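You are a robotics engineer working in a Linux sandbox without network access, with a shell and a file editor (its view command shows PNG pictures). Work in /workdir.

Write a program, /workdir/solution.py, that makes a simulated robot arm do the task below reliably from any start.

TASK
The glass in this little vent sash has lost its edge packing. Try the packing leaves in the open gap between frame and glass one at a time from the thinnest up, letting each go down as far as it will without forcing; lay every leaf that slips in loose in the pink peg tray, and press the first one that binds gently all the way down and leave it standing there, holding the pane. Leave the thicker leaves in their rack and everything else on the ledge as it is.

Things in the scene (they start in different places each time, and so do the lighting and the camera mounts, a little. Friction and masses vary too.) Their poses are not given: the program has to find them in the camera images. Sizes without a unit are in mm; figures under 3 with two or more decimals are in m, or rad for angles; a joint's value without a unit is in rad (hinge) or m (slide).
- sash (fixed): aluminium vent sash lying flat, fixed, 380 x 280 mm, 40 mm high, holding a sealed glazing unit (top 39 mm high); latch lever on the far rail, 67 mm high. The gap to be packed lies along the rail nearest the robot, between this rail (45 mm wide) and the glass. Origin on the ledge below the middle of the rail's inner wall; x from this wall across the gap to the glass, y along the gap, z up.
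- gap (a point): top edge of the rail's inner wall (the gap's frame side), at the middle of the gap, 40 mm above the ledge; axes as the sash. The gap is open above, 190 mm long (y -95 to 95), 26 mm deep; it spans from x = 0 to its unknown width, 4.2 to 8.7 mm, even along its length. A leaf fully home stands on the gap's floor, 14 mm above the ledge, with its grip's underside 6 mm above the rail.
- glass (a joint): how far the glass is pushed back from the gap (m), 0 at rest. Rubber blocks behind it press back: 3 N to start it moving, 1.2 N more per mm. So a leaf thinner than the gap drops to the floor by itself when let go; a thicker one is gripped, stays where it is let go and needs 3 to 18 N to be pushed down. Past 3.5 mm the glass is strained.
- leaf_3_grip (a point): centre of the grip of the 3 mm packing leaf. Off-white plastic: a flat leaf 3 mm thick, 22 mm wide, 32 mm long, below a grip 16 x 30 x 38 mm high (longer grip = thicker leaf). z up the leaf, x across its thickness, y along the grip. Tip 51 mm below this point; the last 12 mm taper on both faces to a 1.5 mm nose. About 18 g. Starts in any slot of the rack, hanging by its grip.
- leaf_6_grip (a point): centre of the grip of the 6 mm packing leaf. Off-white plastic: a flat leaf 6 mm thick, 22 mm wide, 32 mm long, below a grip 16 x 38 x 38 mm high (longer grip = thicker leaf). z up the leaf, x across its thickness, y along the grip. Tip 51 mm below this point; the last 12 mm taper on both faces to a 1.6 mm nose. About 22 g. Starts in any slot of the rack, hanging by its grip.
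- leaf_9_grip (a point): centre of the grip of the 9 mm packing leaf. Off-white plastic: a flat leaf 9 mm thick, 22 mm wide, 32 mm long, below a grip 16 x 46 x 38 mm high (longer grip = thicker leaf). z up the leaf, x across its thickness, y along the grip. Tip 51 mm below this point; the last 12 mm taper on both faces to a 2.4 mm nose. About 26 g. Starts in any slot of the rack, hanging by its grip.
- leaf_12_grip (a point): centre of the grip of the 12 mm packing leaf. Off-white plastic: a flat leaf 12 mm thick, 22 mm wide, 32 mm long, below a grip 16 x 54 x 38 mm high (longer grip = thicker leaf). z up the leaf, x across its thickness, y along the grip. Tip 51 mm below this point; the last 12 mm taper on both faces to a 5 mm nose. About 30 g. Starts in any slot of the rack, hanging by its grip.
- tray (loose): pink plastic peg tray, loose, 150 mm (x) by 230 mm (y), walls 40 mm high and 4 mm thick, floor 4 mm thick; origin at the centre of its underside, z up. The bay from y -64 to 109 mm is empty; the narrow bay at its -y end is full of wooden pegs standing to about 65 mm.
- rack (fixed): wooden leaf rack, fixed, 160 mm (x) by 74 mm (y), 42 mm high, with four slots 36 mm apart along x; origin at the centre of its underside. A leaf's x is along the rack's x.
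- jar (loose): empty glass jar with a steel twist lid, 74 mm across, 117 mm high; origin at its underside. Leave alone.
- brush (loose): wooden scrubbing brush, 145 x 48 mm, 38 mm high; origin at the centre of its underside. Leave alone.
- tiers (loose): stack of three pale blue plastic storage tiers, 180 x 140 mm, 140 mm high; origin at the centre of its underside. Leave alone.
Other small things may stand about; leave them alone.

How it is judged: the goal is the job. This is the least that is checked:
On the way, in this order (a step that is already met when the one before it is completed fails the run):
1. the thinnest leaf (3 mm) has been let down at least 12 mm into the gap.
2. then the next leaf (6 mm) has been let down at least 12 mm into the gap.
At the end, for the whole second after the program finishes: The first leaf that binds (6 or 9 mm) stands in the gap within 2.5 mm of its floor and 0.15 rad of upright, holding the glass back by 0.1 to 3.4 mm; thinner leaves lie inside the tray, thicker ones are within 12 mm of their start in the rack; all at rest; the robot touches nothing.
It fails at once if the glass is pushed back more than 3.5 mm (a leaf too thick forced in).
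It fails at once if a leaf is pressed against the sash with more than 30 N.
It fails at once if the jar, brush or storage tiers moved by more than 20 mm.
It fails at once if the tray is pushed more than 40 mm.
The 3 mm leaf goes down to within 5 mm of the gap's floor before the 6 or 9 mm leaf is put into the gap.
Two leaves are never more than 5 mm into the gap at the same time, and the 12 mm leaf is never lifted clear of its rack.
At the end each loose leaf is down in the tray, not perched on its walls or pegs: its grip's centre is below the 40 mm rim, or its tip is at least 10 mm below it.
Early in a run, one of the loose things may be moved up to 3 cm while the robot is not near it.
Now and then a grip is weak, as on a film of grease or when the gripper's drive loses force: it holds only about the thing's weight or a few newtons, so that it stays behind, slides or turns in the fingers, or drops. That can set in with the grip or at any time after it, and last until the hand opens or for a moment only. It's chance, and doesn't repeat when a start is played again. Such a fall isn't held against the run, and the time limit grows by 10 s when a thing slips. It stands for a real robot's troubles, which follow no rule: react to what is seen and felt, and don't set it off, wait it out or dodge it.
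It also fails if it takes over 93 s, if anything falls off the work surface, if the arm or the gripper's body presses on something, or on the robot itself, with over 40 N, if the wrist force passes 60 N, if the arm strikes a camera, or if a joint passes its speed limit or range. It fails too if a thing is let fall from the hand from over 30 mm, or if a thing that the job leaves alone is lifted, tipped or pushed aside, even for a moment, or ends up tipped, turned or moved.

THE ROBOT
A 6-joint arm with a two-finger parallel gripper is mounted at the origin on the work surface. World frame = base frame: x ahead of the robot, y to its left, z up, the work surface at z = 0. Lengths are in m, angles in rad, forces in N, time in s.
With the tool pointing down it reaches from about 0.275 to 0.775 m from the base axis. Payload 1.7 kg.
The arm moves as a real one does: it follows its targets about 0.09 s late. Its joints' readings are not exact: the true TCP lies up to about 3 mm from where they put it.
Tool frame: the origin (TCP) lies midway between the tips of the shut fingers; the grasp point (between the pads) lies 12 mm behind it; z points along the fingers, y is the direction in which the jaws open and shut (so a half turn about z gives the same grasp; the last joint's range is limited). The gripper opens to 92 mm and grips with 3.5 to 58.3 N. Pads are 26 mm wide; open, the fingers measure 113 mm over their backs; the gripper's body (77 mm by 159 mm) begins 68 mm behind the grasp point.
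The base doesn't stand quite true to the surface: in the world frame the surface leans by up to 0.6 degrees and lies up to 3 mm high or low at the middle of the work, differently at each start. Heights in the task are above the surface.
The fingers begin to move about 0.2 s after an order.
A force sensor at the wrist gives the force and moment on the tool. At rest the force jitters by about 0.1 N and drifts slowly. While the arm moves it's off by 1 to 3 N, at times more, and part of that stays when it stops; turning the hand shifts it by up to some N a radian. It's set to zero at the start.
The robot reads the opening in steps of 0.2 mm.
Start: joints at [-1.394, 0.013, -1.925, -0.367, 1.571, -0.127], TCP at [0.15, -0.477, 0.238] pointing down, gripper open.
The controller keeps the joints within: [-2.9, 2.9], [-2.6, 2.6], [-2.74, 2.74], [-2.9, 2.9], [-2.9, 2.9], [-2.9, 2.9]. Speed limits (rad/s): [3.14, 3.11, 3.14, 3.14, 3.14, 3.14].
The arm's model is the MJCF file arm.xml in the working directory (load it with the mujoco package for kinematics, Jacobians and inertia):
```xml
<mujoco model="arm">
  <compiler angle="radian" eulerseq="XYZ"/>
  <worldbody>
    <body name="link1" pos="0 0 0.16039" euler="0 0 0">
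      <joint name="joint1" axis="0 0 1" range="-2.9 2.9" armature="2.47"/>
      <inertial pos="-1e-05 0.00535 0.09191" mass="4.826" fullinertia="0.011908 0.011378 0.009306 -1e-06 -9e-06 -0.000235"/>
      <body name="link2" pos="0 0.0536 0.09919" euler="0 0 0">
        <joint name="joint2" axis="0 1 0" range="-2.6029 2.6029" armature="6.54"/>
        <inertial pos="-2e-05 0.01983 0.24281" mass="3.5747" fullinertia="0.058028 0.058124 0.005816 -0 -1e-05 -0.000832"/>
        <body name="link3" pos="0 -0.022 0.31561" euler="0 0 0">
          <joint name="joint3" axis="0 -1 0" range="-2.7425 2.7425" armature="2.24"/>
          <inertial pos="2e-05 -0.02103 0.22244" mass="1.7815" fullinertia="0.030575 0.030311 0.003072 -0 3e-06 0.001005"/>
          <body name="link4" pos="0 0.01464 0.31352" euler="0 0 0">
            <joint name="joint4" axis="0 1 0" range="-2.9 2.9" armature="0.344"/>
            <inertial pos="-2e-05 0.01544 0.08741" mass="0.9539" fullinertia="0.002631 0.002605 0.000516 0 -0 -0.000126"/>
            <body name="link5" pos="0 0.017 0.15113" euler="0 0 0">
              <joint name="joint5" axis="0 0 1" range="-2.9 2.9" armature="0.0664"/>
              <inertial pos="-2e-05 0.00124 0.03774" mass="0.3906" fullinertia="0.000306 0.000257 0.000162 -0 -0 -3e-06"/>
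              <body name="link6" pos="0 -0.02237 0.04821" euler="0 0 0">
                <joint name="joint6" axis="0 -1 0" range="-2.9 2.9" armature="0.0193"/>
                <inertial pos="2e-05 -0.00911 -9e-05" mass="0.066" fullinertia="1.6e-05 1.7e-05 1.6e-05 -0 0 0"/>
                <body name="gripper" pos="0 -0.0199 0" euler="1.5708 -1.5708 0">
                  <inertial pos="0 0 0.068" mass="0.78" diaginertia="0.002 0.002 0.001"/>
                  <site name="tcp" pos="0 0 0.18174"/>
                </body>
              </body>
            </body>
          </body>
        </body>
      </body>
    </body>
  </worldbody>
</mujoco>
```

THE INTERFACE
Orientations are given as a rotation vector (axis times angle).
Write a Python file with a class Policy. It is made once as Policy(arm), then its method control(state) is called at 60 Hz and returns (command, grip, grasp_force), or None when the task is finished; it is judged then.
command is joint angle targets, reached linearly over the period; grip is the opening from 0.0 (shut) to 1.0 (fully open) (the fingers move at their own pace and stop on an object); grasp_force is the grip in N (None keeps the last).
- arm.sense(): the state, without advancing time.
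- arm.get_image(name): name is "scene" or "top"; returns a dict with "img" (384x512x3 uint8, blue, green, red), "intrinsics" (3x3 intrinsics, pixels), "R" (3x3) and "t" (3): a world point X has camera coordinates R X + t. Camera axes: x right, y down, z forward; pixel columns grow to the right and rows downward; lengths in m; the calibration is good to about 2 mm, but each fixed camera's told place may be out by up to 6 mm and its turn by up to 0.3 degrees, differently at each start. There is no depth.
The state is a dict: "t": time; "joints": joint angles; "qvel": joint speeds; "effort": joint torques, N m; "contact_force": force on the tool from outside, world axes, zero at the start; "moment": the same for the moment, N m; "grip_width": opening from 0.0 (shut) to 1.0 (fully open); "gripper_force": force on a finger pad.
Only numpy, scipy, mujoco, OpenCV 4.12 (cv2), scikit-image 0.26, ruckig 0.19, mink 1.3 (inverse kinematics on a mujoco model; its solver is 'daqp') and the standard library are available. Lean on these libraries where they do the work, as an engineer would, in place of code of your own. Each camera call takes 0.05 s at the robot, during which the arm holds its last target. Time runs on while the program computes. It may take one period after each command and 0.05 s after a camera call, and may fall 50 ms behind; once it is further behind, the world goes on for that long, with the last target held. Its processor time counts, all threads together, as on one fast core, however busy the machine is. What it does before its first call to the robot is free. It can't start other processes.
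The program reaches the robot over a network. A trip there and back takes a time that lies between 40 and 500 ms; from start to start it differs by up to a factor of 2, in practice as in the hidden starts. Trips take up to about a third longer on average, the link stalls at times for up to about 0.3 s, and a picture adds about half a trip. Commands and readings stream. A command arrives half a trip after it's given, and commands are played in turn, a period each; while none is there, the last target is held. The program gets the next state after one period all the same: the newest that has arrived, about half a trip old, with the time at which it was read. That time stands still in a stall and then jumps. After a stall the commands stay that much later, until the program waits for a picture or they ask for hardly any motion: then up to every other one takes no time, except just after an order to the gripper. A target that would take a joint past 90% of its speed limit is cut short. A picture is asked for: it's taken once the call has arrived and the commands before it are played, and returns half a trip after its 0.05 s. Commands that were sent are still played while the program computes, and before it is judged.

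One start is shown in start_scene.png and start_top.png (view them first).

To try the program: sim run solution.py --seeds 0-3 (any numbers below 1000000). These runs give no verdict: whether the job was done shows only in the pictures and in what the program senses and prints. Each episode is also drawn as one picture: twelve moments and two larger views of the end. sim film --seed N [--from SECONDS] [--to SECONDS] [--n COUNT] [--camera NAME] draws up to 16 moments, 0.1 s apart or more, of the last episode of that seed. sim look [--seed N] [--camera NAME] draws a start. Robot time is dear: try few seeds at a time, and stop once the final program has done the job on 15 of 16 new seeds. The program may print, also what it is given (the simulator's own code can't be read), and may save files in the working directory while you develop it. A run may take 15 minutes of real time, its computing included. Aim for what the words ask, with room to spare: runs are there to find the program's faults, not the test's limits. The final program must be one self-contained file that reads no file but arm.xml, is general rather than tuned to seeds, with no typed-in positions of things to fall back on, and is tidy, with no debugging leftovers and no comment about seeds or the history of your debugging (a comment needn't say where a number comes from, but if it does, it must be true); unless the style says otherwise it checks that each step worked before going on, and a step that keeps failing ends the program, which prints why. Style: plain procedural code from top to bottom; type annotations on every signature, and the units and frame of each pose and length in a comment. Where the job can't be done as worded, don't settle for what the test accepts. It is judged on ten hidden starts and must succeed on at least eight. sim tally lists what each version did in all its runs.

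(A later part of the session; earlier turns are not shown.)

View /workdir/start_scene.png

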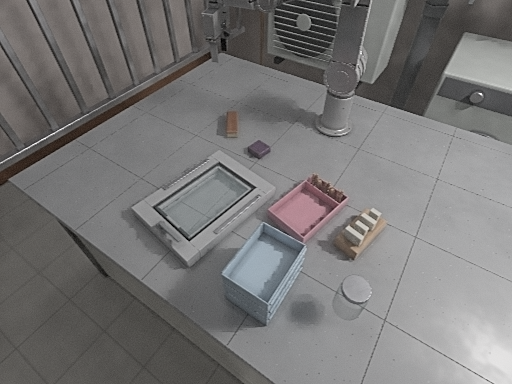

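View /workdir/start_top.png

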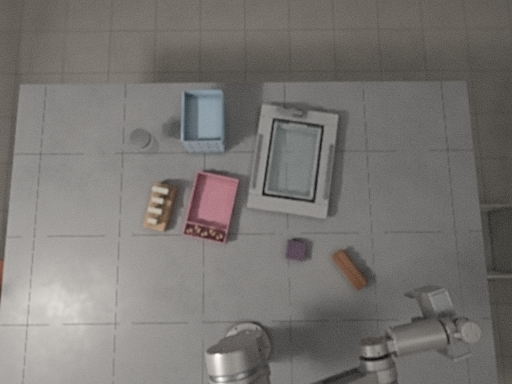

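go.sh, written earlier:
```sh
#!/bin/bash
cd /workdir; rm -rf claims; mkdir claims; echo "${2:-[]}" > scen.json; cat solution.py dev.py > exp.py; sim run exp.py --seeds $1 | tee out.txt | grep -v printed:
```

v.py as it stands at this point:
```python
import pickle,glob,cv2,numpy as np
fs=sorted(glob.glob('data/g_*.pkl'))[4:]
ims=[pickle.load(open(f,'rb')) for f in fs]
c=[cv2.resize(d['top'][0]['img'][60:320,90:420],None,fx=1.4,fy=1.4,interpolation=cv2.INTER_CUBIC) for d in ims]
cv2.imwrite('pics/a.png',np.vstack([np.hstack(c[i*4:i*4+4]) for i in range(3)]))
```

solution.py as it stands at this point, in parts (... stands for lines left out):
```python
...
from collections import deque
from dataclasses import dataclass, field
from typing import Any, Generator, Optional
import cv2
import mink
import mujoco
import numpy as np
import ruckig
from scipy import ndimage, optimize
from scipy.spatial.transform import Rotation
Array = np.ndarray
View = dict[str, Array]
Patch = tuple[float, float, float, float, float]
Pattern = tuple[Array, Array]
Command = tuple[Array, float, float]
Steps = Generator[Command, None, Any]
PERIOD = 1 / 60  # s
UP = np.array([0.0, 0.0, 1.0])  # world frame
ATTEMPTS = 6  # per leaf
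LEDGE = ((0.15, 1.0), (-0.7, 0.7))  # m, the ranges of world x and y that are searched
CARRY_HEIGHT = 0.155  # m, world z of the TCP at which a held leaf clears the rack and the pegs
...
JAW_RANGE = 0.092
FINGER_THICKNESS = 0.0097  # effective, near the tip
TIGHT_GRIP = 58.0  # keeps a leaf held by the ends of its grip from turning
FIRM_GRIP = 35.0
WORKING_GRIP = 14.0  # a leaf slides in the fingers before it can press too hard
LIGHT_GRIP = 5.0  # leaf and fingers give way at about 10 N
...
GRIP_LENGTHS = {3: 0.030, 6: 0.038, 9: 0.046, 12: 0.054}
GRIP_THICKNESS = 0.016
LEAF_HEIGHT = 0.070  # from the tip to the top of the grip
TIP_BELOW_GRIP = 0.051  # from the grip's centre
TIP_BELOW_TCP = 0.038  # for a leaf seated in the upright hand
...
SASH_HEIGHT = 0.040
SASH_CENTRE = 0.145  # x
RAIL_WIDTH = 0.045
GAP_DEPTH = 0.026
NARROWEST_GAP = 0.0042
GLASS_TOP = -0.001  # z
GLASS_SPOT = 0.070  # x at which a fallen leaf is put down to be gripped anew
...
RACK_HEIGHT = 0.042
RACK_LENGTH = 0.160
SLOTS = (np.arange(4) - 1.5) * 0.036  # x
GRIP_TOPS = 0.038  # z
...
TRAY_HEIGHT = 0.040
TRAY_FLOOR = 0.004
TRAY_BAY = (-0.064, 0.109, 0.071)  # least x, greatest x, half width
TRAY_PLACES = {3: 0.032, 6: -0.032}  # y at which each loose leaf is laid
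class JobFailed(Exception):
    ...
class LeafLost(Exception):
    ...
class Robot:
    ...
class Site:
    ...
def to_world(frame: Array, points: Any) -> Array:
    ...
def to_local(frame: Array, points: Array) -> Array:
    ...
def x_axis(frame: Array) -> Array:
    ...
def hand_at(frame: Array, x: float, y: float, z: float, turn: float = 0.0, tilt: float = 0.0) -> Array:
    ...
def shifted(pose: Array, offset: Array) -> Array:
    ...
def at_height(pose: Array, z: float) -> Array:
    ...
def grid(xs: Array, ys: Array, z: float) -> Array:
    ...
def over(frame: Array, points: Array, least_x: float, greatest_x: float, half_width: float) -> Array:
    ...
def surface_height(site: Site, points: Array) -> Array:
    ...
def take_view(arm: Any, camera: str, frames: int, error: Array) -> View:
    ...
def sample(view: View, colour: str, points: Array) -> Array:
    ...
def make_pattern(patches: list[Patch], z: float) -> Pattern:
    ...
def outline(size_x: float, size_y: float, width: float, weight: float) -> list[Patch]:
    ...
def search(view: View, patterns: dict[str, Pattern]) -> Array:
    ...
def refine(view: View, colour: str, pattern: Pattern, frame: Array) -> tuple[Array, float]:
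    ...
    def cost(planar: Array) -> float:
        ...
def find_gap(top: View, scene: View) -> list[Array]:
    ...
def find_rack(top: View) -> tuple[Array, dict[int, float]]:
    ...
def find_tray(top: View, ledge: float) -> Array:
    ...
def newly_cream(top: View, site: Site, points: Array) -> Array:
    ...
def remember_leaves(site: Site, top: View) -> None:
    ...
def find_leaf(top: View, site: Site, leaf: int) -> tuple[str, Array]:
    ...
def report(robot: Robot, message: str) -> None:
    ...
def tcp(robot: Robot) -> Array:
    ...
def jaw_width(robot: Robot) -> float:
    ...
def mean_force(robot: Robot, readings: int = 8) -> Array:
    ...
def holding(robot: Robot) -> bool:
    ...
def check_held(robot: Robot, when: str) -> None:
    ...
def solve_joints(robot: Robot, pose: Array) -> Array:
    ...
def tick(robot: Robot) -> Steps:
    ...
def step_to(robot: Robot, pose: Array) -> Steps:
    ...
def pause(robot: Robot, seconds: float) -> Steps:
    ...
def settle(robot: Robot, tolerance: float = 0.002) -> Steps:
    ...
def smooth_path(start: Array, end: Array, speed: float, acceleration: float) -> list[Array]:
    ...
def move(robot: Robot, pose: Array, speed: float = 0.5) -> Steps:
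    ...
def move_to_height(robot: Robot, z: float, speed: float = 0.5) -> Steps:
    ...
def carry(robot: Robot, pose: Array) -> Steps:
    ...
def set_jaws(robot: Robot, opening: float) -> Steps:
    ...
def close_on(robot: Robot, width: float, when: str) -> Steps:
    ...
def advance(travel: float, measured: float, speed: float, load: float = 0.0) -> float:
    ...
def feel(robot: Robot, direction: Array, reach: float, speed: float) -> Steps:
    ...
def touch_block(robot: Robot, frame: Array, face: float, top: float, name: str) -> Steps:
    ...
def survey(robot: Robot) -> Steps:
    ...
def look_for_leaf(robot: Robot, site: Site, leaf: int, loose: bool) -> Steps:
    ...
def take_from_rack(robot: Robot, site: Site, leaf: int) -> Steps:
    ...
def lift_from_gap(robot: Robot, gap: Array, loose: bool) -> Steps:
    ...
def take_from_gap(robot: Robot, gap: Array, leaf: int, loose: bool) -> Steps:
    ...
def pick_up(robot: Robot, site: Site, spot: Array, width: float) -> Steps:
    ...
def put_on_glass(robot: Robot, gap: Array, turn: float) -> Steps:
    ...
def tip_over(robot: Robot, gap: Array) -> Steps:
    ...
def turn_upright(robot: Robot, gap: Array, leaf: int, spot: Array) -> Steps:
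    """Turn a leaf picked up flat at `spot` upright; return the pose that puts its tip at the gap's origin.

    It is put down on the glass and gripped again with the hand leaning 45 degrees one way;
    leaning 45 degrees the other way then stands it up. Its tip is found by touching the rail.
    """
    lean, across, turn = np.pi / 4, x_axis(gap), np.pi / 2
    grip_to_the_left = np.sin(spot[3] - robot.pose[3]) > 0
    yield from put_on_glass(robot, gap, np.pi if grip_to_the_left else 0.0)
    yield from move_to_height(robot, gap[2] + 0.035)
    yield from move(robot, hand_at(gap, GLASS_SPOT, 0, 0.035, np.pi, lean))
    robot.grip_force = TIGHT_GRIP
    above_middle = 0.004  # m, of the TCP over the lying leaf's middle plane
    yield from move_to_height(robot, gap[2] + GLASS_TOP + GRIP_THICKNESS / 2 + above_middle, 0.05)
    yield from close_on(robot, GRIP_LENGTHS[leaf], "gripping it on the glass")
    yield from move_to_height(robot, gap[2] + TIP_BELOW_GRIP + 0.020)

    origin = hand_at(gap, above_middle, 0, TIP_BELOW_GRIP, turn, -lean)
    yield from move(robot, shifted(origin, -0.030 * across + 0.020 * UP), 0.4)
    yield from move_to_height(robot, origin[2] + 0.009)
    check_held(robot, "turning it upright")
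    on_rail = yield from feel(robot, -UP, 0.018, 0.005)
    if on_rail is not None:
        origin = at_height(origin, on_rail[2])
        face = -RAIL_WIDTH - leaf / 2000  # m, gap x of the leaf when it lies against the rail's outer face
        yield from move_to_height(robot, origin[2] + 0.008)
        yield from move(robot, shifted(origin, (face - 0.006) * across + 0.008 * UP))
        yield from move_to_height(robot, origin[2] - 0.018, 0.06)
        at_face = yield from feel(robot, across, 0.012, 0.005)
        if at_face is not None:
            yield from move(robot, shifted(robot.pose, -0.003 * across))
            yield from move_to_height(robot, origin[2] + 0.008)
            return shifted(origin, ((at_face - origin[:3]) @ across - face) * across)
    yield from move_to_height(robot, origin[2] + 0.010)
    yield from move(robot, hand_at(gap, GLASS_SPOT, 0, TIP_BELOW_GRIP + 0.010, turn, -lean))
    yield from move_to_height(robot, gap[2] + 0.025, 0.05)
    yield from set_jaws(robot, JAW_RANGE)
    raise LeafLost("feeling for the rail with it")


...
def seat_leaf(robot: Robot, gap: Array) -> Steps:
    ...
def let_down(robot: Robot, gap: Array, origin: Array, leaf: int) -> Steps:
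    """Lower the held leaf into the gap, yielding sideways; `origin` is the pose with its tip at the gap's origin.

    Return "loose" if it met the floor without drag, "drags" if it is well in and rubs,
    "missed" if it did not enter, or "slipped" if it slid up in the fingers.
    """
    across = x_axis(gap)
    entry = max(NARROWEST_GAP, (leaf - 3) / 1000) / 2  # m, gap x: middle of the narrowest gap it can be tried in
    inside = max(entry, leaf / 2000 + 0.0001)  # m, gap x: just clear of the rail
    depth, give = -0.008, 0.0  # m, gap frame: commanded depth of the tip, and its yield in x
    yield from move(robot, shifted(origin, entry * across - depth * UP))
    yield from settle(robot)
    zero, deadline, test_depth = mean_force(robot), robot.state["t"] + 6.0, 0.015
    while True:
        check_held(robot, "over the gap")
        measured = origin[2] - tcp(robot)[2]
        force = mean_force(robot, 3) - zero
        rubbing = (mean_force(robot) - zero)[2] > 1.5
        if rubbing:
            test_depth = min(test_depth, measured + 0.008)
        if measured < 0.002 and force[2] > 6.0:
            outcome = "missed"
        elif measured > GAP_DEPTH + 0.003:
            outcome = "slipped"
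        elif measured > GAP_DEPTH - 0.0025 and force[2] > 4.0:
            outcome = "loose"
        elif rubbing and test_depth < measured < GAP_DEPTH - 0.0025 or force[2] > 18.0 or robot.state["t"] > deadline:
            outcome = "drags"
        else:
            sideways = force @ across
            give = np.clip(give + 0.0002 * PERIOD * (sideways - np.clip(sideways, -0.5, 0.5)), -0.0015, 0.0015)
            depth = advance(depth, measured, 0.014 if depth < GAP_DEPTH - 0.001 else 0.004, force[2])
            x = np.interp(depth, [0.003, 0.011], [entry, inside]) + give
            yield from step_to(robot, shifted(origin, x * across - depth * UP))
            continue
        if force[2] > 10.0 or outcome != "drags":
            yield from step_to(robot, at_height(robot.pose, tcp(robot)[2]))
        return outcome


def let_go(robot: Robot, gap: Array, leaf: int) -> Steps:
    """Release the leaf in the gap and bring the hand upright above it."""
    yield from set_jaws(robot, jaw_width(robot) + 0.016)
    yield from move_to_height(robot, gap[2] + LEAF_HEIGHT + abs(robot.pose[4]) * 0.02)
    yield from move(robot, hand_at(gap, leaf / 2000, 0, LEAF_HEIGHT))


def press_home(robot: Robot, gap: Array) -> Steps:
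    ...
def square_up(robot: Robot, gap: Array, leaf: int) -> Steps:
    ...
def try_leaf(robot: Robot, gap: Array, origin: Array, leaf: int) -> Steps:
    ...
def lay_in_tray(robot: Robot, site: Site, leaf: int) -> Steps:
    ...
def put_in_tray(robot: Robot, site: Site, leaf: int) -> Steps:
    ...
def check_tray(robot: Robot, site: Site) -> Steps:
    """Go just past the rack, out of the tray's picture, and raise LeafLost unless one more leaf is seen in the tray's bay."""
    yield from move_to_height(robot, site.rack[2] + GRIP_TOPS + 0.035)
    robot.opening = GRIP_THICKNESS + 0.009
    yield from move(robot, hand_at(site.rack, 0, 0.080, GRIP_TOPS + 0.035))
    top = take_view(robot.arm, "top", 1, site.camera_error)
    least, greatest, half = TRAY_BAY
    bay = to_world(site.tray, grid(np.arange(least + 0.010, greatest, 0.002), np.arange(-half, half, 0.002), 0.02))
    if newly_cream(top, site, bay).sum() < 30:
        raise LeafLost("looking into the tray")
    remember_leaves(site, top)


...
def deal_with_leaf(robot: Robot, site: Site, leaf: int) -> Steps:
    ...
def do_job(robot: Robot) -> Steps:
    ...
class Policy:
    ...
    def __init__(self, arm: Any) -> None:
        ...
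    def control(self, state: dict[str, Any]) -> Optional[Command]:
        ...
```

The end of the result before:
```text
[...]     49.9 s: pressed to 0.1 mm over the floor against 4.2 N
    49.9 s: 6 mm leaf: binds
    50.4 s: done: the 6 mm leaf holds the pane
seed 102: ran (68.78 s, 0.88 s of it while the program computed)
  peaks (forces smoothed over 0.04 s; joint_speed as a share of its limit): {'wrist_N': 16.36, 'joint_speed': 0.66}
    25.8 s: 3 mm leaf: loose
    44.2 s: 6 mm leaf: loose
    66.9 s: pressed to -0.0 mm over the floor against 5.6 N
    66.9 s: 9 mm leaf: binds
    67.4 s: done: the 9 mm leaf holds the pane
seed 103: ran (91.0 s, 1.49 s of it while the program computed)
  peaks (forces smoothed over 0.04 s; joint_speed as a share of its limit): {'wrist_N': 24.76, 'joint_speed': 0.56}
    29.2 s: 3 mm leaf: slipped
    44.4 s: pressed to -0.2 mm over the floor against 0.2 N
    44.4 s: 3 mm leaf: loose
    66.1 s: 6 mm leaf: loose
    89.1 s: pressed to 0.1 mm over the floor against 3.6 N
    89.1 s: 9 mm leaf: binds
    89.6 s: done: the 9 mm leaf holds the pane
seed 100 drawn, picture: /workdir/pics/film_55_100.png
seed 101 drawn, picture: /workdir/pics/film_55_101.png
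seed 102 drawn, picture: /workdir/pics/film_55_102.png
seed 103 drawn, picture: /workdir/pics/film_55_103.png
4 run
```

```bash
cd /workdir; sim film --seed 103 --from 20 --to 42 --n 16; sim tally | tail -2; ls -t pics | head -3
```

View /workdir/pics/film_55_103.png

```text
picture: /workdir/pics/part_1_103.png
version 13, exp.py: 4 runs, on seeds 32-35; peak wrist force 29 N, highest fall 72 mm, largest shift of a thing to be left alone 0 mm
version 14, solution.py as it stands: 4 runs, on seeds 100-103; peak wrist force 25 N, highest fall 3 mm, largest shift of a thing to be left alone 0 mm
part_1_103.png
film_55_103.png
film_55_102.png
```

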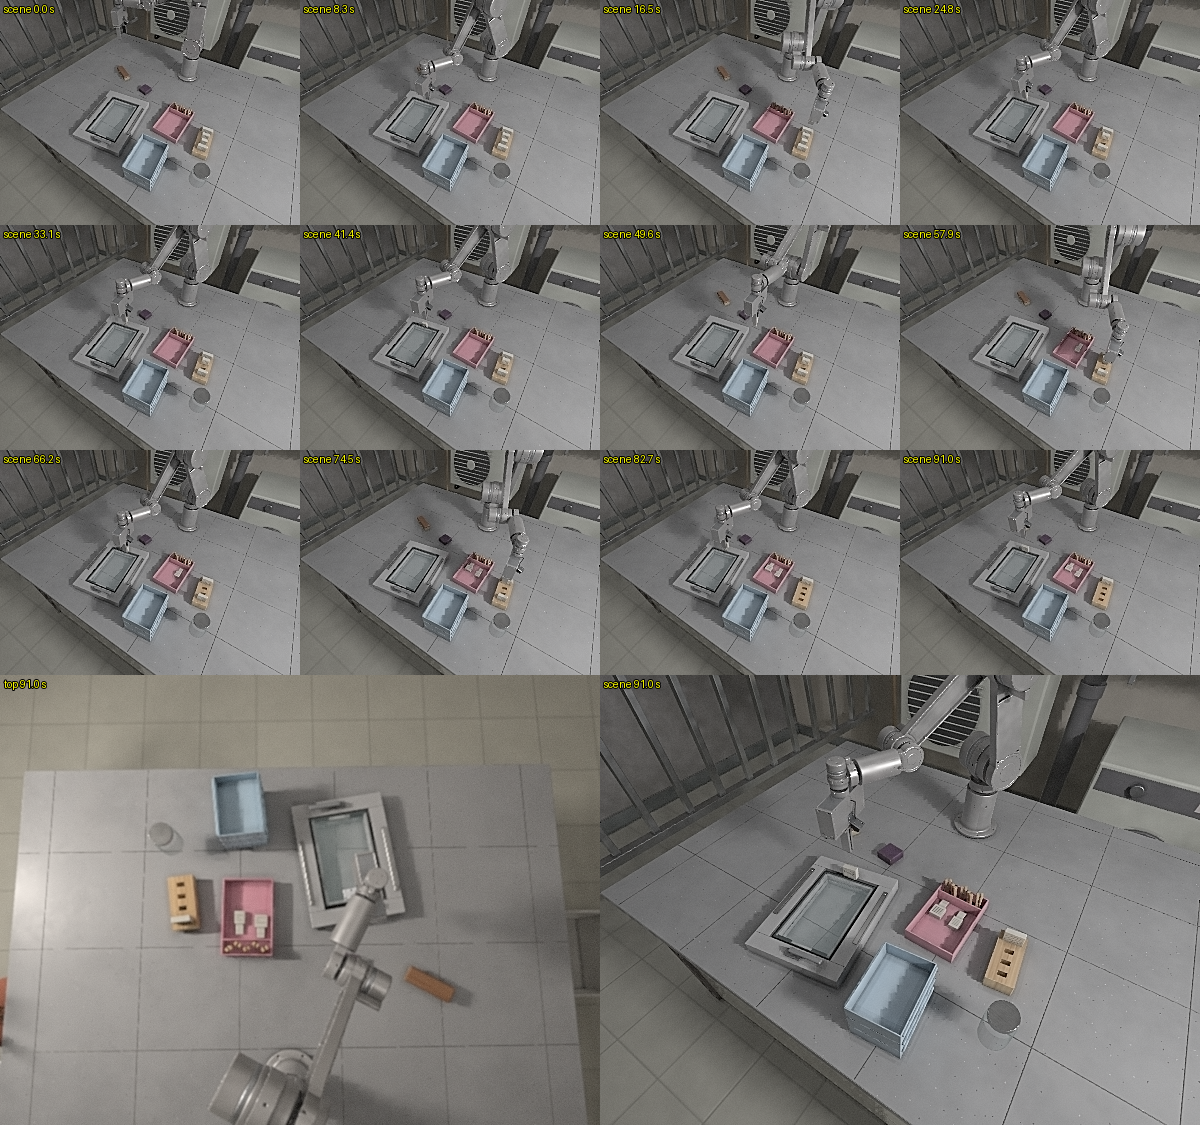

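```bash
cd /workdir; python3 - <<'E'
import pickle,glob,numpy as np,itertools
for f in glob.glob('data/log_*'):
    L=pickle.load(open(f,'rb'))
    if not any(l[0]=='try_lea/let_dow' for l in L): continue
    A=np.array([l[1:16] for l in L]); i=0; o=[]
    segs=[(k,len(list(g))) for k,g in itertools.groupby(l[0] for l in L)]
    for n,(k,m) in enumerate(segs):
        if k=='try_lea/let_dow' and m>30 and n+1<len(segs):
            z=A[i-8:i,7:10].mean(0); S=A[i:i+m]; d=(S[0,3]-.008-S[:,6])*1e3
            F=np.array([A[j-7:j+1,7:10].mean(0)-z for j in range(i,i+m)]); w=(d>12)&(d<23.5)
            if w.any(): o.append('%s d%.0f z%.1f x%.1f..%.1f'%(segs[n+1][0][:4],d[-1],F[w,2].max(),F[w,0].min(),F[w,0].max()))
        i+=m
    print(' | '.join(o))
E
```

```text
lift d26 z0.7 x-0.6..0.0 | lift d26 z0.2 x0.0..0.3 | let_ d15 z7.5 x-4.4..-3.6
lift d26 z0.7 x-0.2..0.3 | let_ d29 z0.6 x-0.6..0.1 | lift d26 z0.3 x-0.1..0.2 | let_ d13 z7.8 x-3.6..-1.6
let_ d26 z0.3 x-0.3..0.3 | lift d26 z0.4 x-0.4..0.3 | let_ d15 z6.2 x-3.9..-2.7
lift d26 z0.7 x-0.3..0.3
let_ d26 z0.5 x-0.3..0.3 | lift d26 z0.1 x0.0..0.4
lift d26 z0.2 x0.0..0.8 | let_ d15 z4.7 x-4.5..-3.4
let_ d29 z0.8 x0.0..0.6
let_ d26 z0.7 x-0.3..0.0 | lift d26 z0.4 x-0.0..0.4
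lift d25 z0.5 x0.1..0.6
lift d26 z0.5 x-0.3..0.3 | let_ d13 z3.9 x-3.6..-3.4
lift d26 z0.7 x-0.0..0.5 | let_ d15 z3.9 x-3.4..-2.9
lift d26 z0.2 x0.1..0.5 | lift d25 z0.5 x-0.3..0.4 | let_ d15 z4.9 x-2.8..-1.7 | let_ d15 z5.9 x-2.6..-2.3
lift d26 z0.4 x0.1..0.5 | let_ d25 z0.3 x-0.1..0.2 | let_ d15 z5.7 x-3.2..-2.6
lift d26 z0.1 x-0.4..0.0 | lift d26 z0.7 x-0.2..0.4 | let_ d15 z6.3 x-3.5..-2.5
lift d26 z0.5 x0.2..0.7 | let_ d19 z1.5 x-1.6..-0.3
let_ d29 z0.1 x-0.5..0.3 | lift d26 z0.3 x0.0..0.4 | lift d26 z0.7 x-0.1..0.4 | let_ d15 z8.5 x-4.6..-3.4
```

```bash
cd /workdir; python3 - <<'E'
s=open('solution.py').read()
def R(a,b,n=1):
    global s
    assert s.count(a)==n,(a,s.count(a))
    s=s.replace(a,b)
R('''        force = mean_force(robot, 3) - zero
        rubbing = (mean_force(robot) - zero)[2] > 1.5
''','''        force, steady = mean_force(robot, 3) - zero, mean_force(robot) - zero
        rubbing = np.hypot(steady[2], min(steady @ across, 0.0)) > 2.0  # drag, or the glass pressing back
''')
R('''"""Go just past the rack, out of the tray's picture, and raise LeafLost unless one more leaf is seen in the tray's bay."""''','''"""Go just past the rack, clear of the tray, and raise LeafLost unless one more leaf is seen in its bay."""''')
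R('''    yield from move_to_height(robot, gap[2] + LEAF_HEIGHT + abs(robot.pose[4]) * 0.02)
''','''    for_lean = 0.02 * abs(robot.pose[4])  # m: leaning fingers reach lower than the TCP
    yield from move_to_height(robot, gap[2] + LEAF_HEIGHT + for_lean)
''')
R('''    yield from move_to_height(robot, origin[2] + 0.010)
    yield from move(robot, hand_at(gap, GLASS_SPOT''','''
    # The rail was not felt, so the leaf has shifted in the fingers: put it back on the glass.
    yield from move_to_height(robot, origin[2] + 0.010)
    yield from move(robot, hand_at(gap, GLASS_SPOT''')
open('solution.py','w').write(s)
E
sim run solution.py --seeds 200-207 | grep -v -e printed: -e drawn
```

```text
seed 200: ran (70.35 s, 1.57 s of it while the program computed)
  peaks (forces smoothed over 0.04 s; joint_speed as a share of its limit): {'wrist_N': 27.07, 'joint_speed': 0.7}
    26.8 s: 3 mm leaf: loose
    45.5 s: 6 mm leaf: loose
    68.5 s: pressed to 0.1 mm over the floor against 5.8 N
    68.5 s: 9 mm leaf: binds
    69.0 s: done: the 9 mm leaf holds the pane
seed 201: ran (79.93 s, 1.15 s of it while the program computed)
  peaks (forces smoothed over 0.04 s; joint_speed as a share of its limit): {'wrist_N': 27.73, 'joint_speed': 0.61}
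    26.8 s: 3 mm leaf: loose
    40.9 s: lost the 6 mm leaf leaving the rack; found it: rack
    53.9 s: 6 mm leaf: loose
    78.0 s: pressed to 0.1 mm over the floor against 5.6 N
    78.0 s: 9 mm leaf: binds
    78.5 s: done: the 9 mm leaf holds the pane
seed 202: ran (51.24 s, 1.03 s of it while the program computed)
  peaks (forces smoothed over 0.04 s; joint_speed as a share of its limit): {'wrist_N': 14.89, 'joint_speed': 0.59}
    26.5 s: 3 mm leaf: loose
    49.4 s: pressed to -0.3 mm over the floor against 5.3 N
    49.4 s: 6 mm leaf: binds
    49.9 s: done: the 6 mm leaf holds the pane
seed 203: ran (52.62 s, 1.11 s of it while the program computed)
  peaks (forces smoothed over 0.04 s; joint_speed as a share of its limit): {'wrist_N': 15.26, 'joint_speed': 0.71}
    27.3 s: 3 mm leaf: loose
    50.8 s: pressed to -0.1 mm over the floor against 4.4 N
    50.8 s: 6 mm leaf: binds
    51.3 s: done: the 6 mm leaf holds the pane
seed 204: ran (51.28 s, 0.72 s of it while the program computed)
  peaks (forces smoothed over 0.04 s; joint_speed as a share of its limit): {'wrist_N': 16.67, 'joint_speed': 0.68}
    25.8 s: 3 mm leaf: loose
    49.4 s: pressed to -0.1 mm over the floor against 5.3 N
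    49.4 s: 6 mm leaf: binds
    49.9 s: done: the 6 mm leaf holds the pane
seed 205: ran (78.44 s, 1.02 s of it while the program computed)
  peaks (forces smoothed over 0.04 s; joint_speed as a share of its limit): {'wrist_N': 27.28, 'joint_speed': 0.65}
    26.6 s: 3 mm leaf: loose
    50.2 s: pressed to 0.1 mm over the floor against 0.2 N
    50.2 s: 6 mm leaf: loose
    76.5 s: pressed to -0.0 mm over the floor against 8.4 N
    76.5 s: 9 mm leaf: binds
    77.1 s: done: the 9 mm leaf holds the pane
seed 206: ran (70.26 s, 0.97 s of it while the program computed)
  peaks (forces smoothed over 0.04 s; joint_speed as a share of its limit): {'wrist_N': 17.92, 'joint_speed': 0.69}
    27.2 s: 3 mm leaf: loose
    45.9 s: 6 mm leaf: loose
    68.4 s: pressed to 0.2 mm over the floor against 3.6 N
    68.4 s: 9 mm leaf: binds
    68.9 s: done: the 9 mm leaf holds the pane
seed 207: ran (77.93 s, 1.07 s of it while the program computed)
  peaks (forces smoothed over 0.04 s; joint_speed as a share of its limit): {'wrist_N': 14.59, 'joint_speed': 0.61}
    20.8 s: lost the 3 mm leaf leaving the rack; found it: rack
    29.2 s: the grip feels weak; gripping again
    34.9 s: 3 mm leaf: loose
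    53.5 s: 6 mm leaf: loose
    76.1 s: pressed to -0.3 mm over the floor against 4.6 N
    76.1 s: 9 mm leaf: binds
    76.6 s: done: the 9 mm leaf holds the pane
8 run
```

```bash
cd /workdir; sim run solution.py --seeds 208-215 | grep -v -e printed: -e drawn; sim tally | tail -1; python3 - <<'E'
import cv2,glob,numpy as np
t=[]
for s in range(200,216):
    im=cv2.imread(sorted(glob.glob('pics/film_*_%d.png'%s))[-1]); c=cv2.resize(im[820:1040,720:1070],None,fx=1.4,fy=1.4,interpolation=cv2.INTER_CUBIC); cv2.putText(c,str(s),(5,20),0,.7,(0,255,255),2); t.append(c)
cv2.imwrite('pics/a.png',np.vstack([np.hstack(t[i:i+4]) for i in range(0,16,4)]))
E
```

View /workdir/pics/a.png

```text
seed 208: ran (69.42 s, 1.03 s of it while the program computed)
  peaks (forces smoothed over 0.04 s; joint_speed as a share of its limit): {'wrist_N': 23.3, 'joint_speed': 0.64}
    25.8 s: 3 mm leaf: loose
    44.8 s: 6 mm leaf: loose
    67.5 s: pressed to -0.2 mm over the floor against 4.3 N
    67.5 s: 9 mm leaf: binds
    68.0 s: done: the 9 mm leaf holds the pane
seed 209: ran (50.8 s, 0.74 s of it while the program computed)
  peaks (forces smoothed over 0.04 s; joint_speed as a share of its limit): {'wrist_N': 29.18, 'joint_speed': 0.72}
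    25.6 s: 3 mm leaf: loose
    48.9 s: pressed to -0.4 mm over the floor against 6.1 N
    48.9 s: 6 mm leaf: binds
    49.4 s: done: the 6 mm leaf holds the pane
seed 210: ran (52.08 s, 0.95 s of it while the program computed)
  peaks (forces smoothed over 0.04 s; joint_speed as a share of its limit): {'wrist_N': 15.35, 'joint_speed': 0.62}
    26.6 s: 3 mm leaf: loose
    50.2 s: pressed to -0.4 mm over the floor against 7.1 N
    50.2 s: 6 mm leaf: binds
    50.7 s: done: the 6 mm leaf holds the pane
seed 211: ran (51.92 s, 0.66 s of it while the program computed)
  peaks (forces smoothed over 0.04 s; joint_speed as a share of its limit): {'wrist_N': 32.0, 'joint_speed': 0.61}
    26.5 s: 3 mm leaf: loose
    50.0 s: pressed to -0.1 mm over the floor against 4.3 N
    50.0 s: 6 mm leaf: binds
    50.6 s: done: the 6 mm leaf holds the pane
seed 212: ran (51.3 s, 0.77 s of it while the program computed)
  peaks (forces smoothed over 0.04 s; joint_speed as a share of its limit): {'wrist_N': 16.15, 'joint_speed': 0.57}
    25.9 s: 3 mm leaf: loose
    49.4 s: pressed to -0.0 mm over the floor against 5.4 N
    49.4 s: 6 mm leaf: binds
    49.9 s: done: the 6 mm leaf holds the pane
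seed 213: ran (51.01 s, 0.79 s of it while the program computed)
  peaks (forces smoothed over 0.04 s; joint_speed as a share of its limit): {'wrist_N': 30.29, 'joint_speed': 0.65}
    26.4 s: 3 mm leaf: loose
    49.1 s: pressed to 0.0 mm over the floor against 3.0 N
    49.1 s: 6 mm leaf: binds
    49.6 s: done: the 6 mm leaf holds the pane
seed 214: ran (68.43 s, 0.97 s of it while the program computed)
  peaks (forces smoothed over 0.04 s; joint_speed as a share of its limit): {'wrist_N': 23.79, 'joint_speed': 0.53}
    25.2 s: 3 mm leaf: loose
    43.7 s: 6 mm leaf: loose
    66.6 s: pressed to 0.0 mm over the floor against 7.2 N
    66.6 s: 9 mm leaf: binds
    67.1 s: done: the 9 mm leaf holds the pane
seed 215: ran (71.07 s, 1.18 s of it while the program computed)
  peaks (forces smoothed over 0.04 s; joint_speed as a share of its limit): {'wrist_N': 26.61, 'joint_speed': 0.51}
    26.6 s: 3 mm leaf: loose
    45.5 s: 6 mm leaf: loose
    69.2 s: pressed to -0.5 mm over the floor against 6.4 N
    69.2 s: 9 mm leaf: binds
    69.7 s: done: the 9 mm leaf holds the pane
8 run
version 15, solution.py as it stands: 16 runs, on seeds 200-215; peak wrist force 32 N, highest fall 3 mm, largest shift of a thing to be left alone 0 mm
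```

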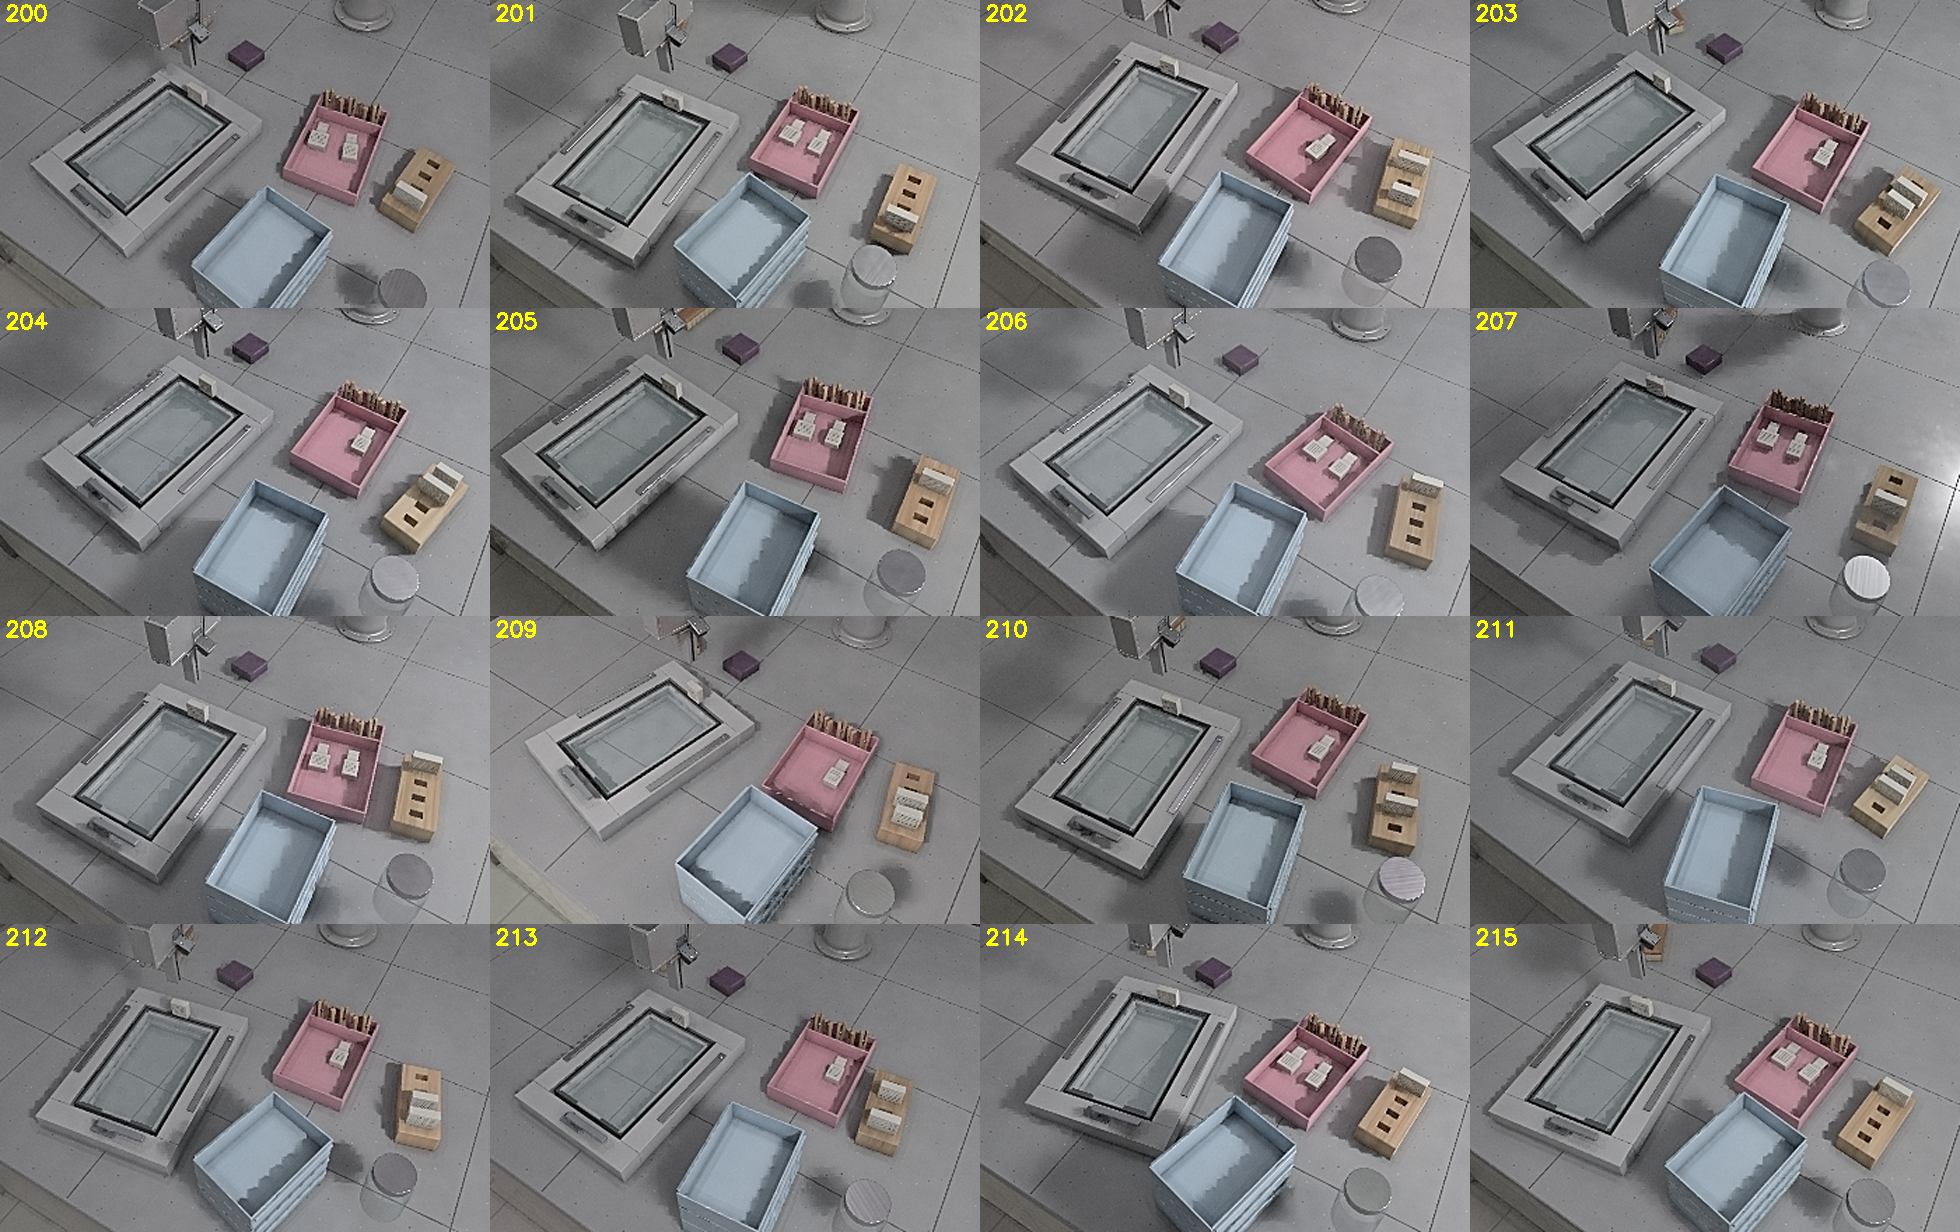

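```bash
cd /workdir; mkdir -p dev; mv e[1-5].py exp.py dev.py go.sh grab.py mot.py old1.py p[jl].py t1.py tl.py v*.py out.txt scen.json claims data dev/; grep -n -i -E 'print\(|seed|debug|open\(|pickle' solution.py; awk 'length>120' solution.py; sim tally | tail -1; ls
```

```text
345:    print(f"{robot.state['t']:.1f} s: {message}")
version 15, solution.py as it stands: 16 runs, on seeds 200-215; peak wrist force 32 N, highest fall 3 mm, largest shift of a thing to be left alone 0 mm
arm.xml
dev
pics
solution.py
start_scene.png
start_top.png
```

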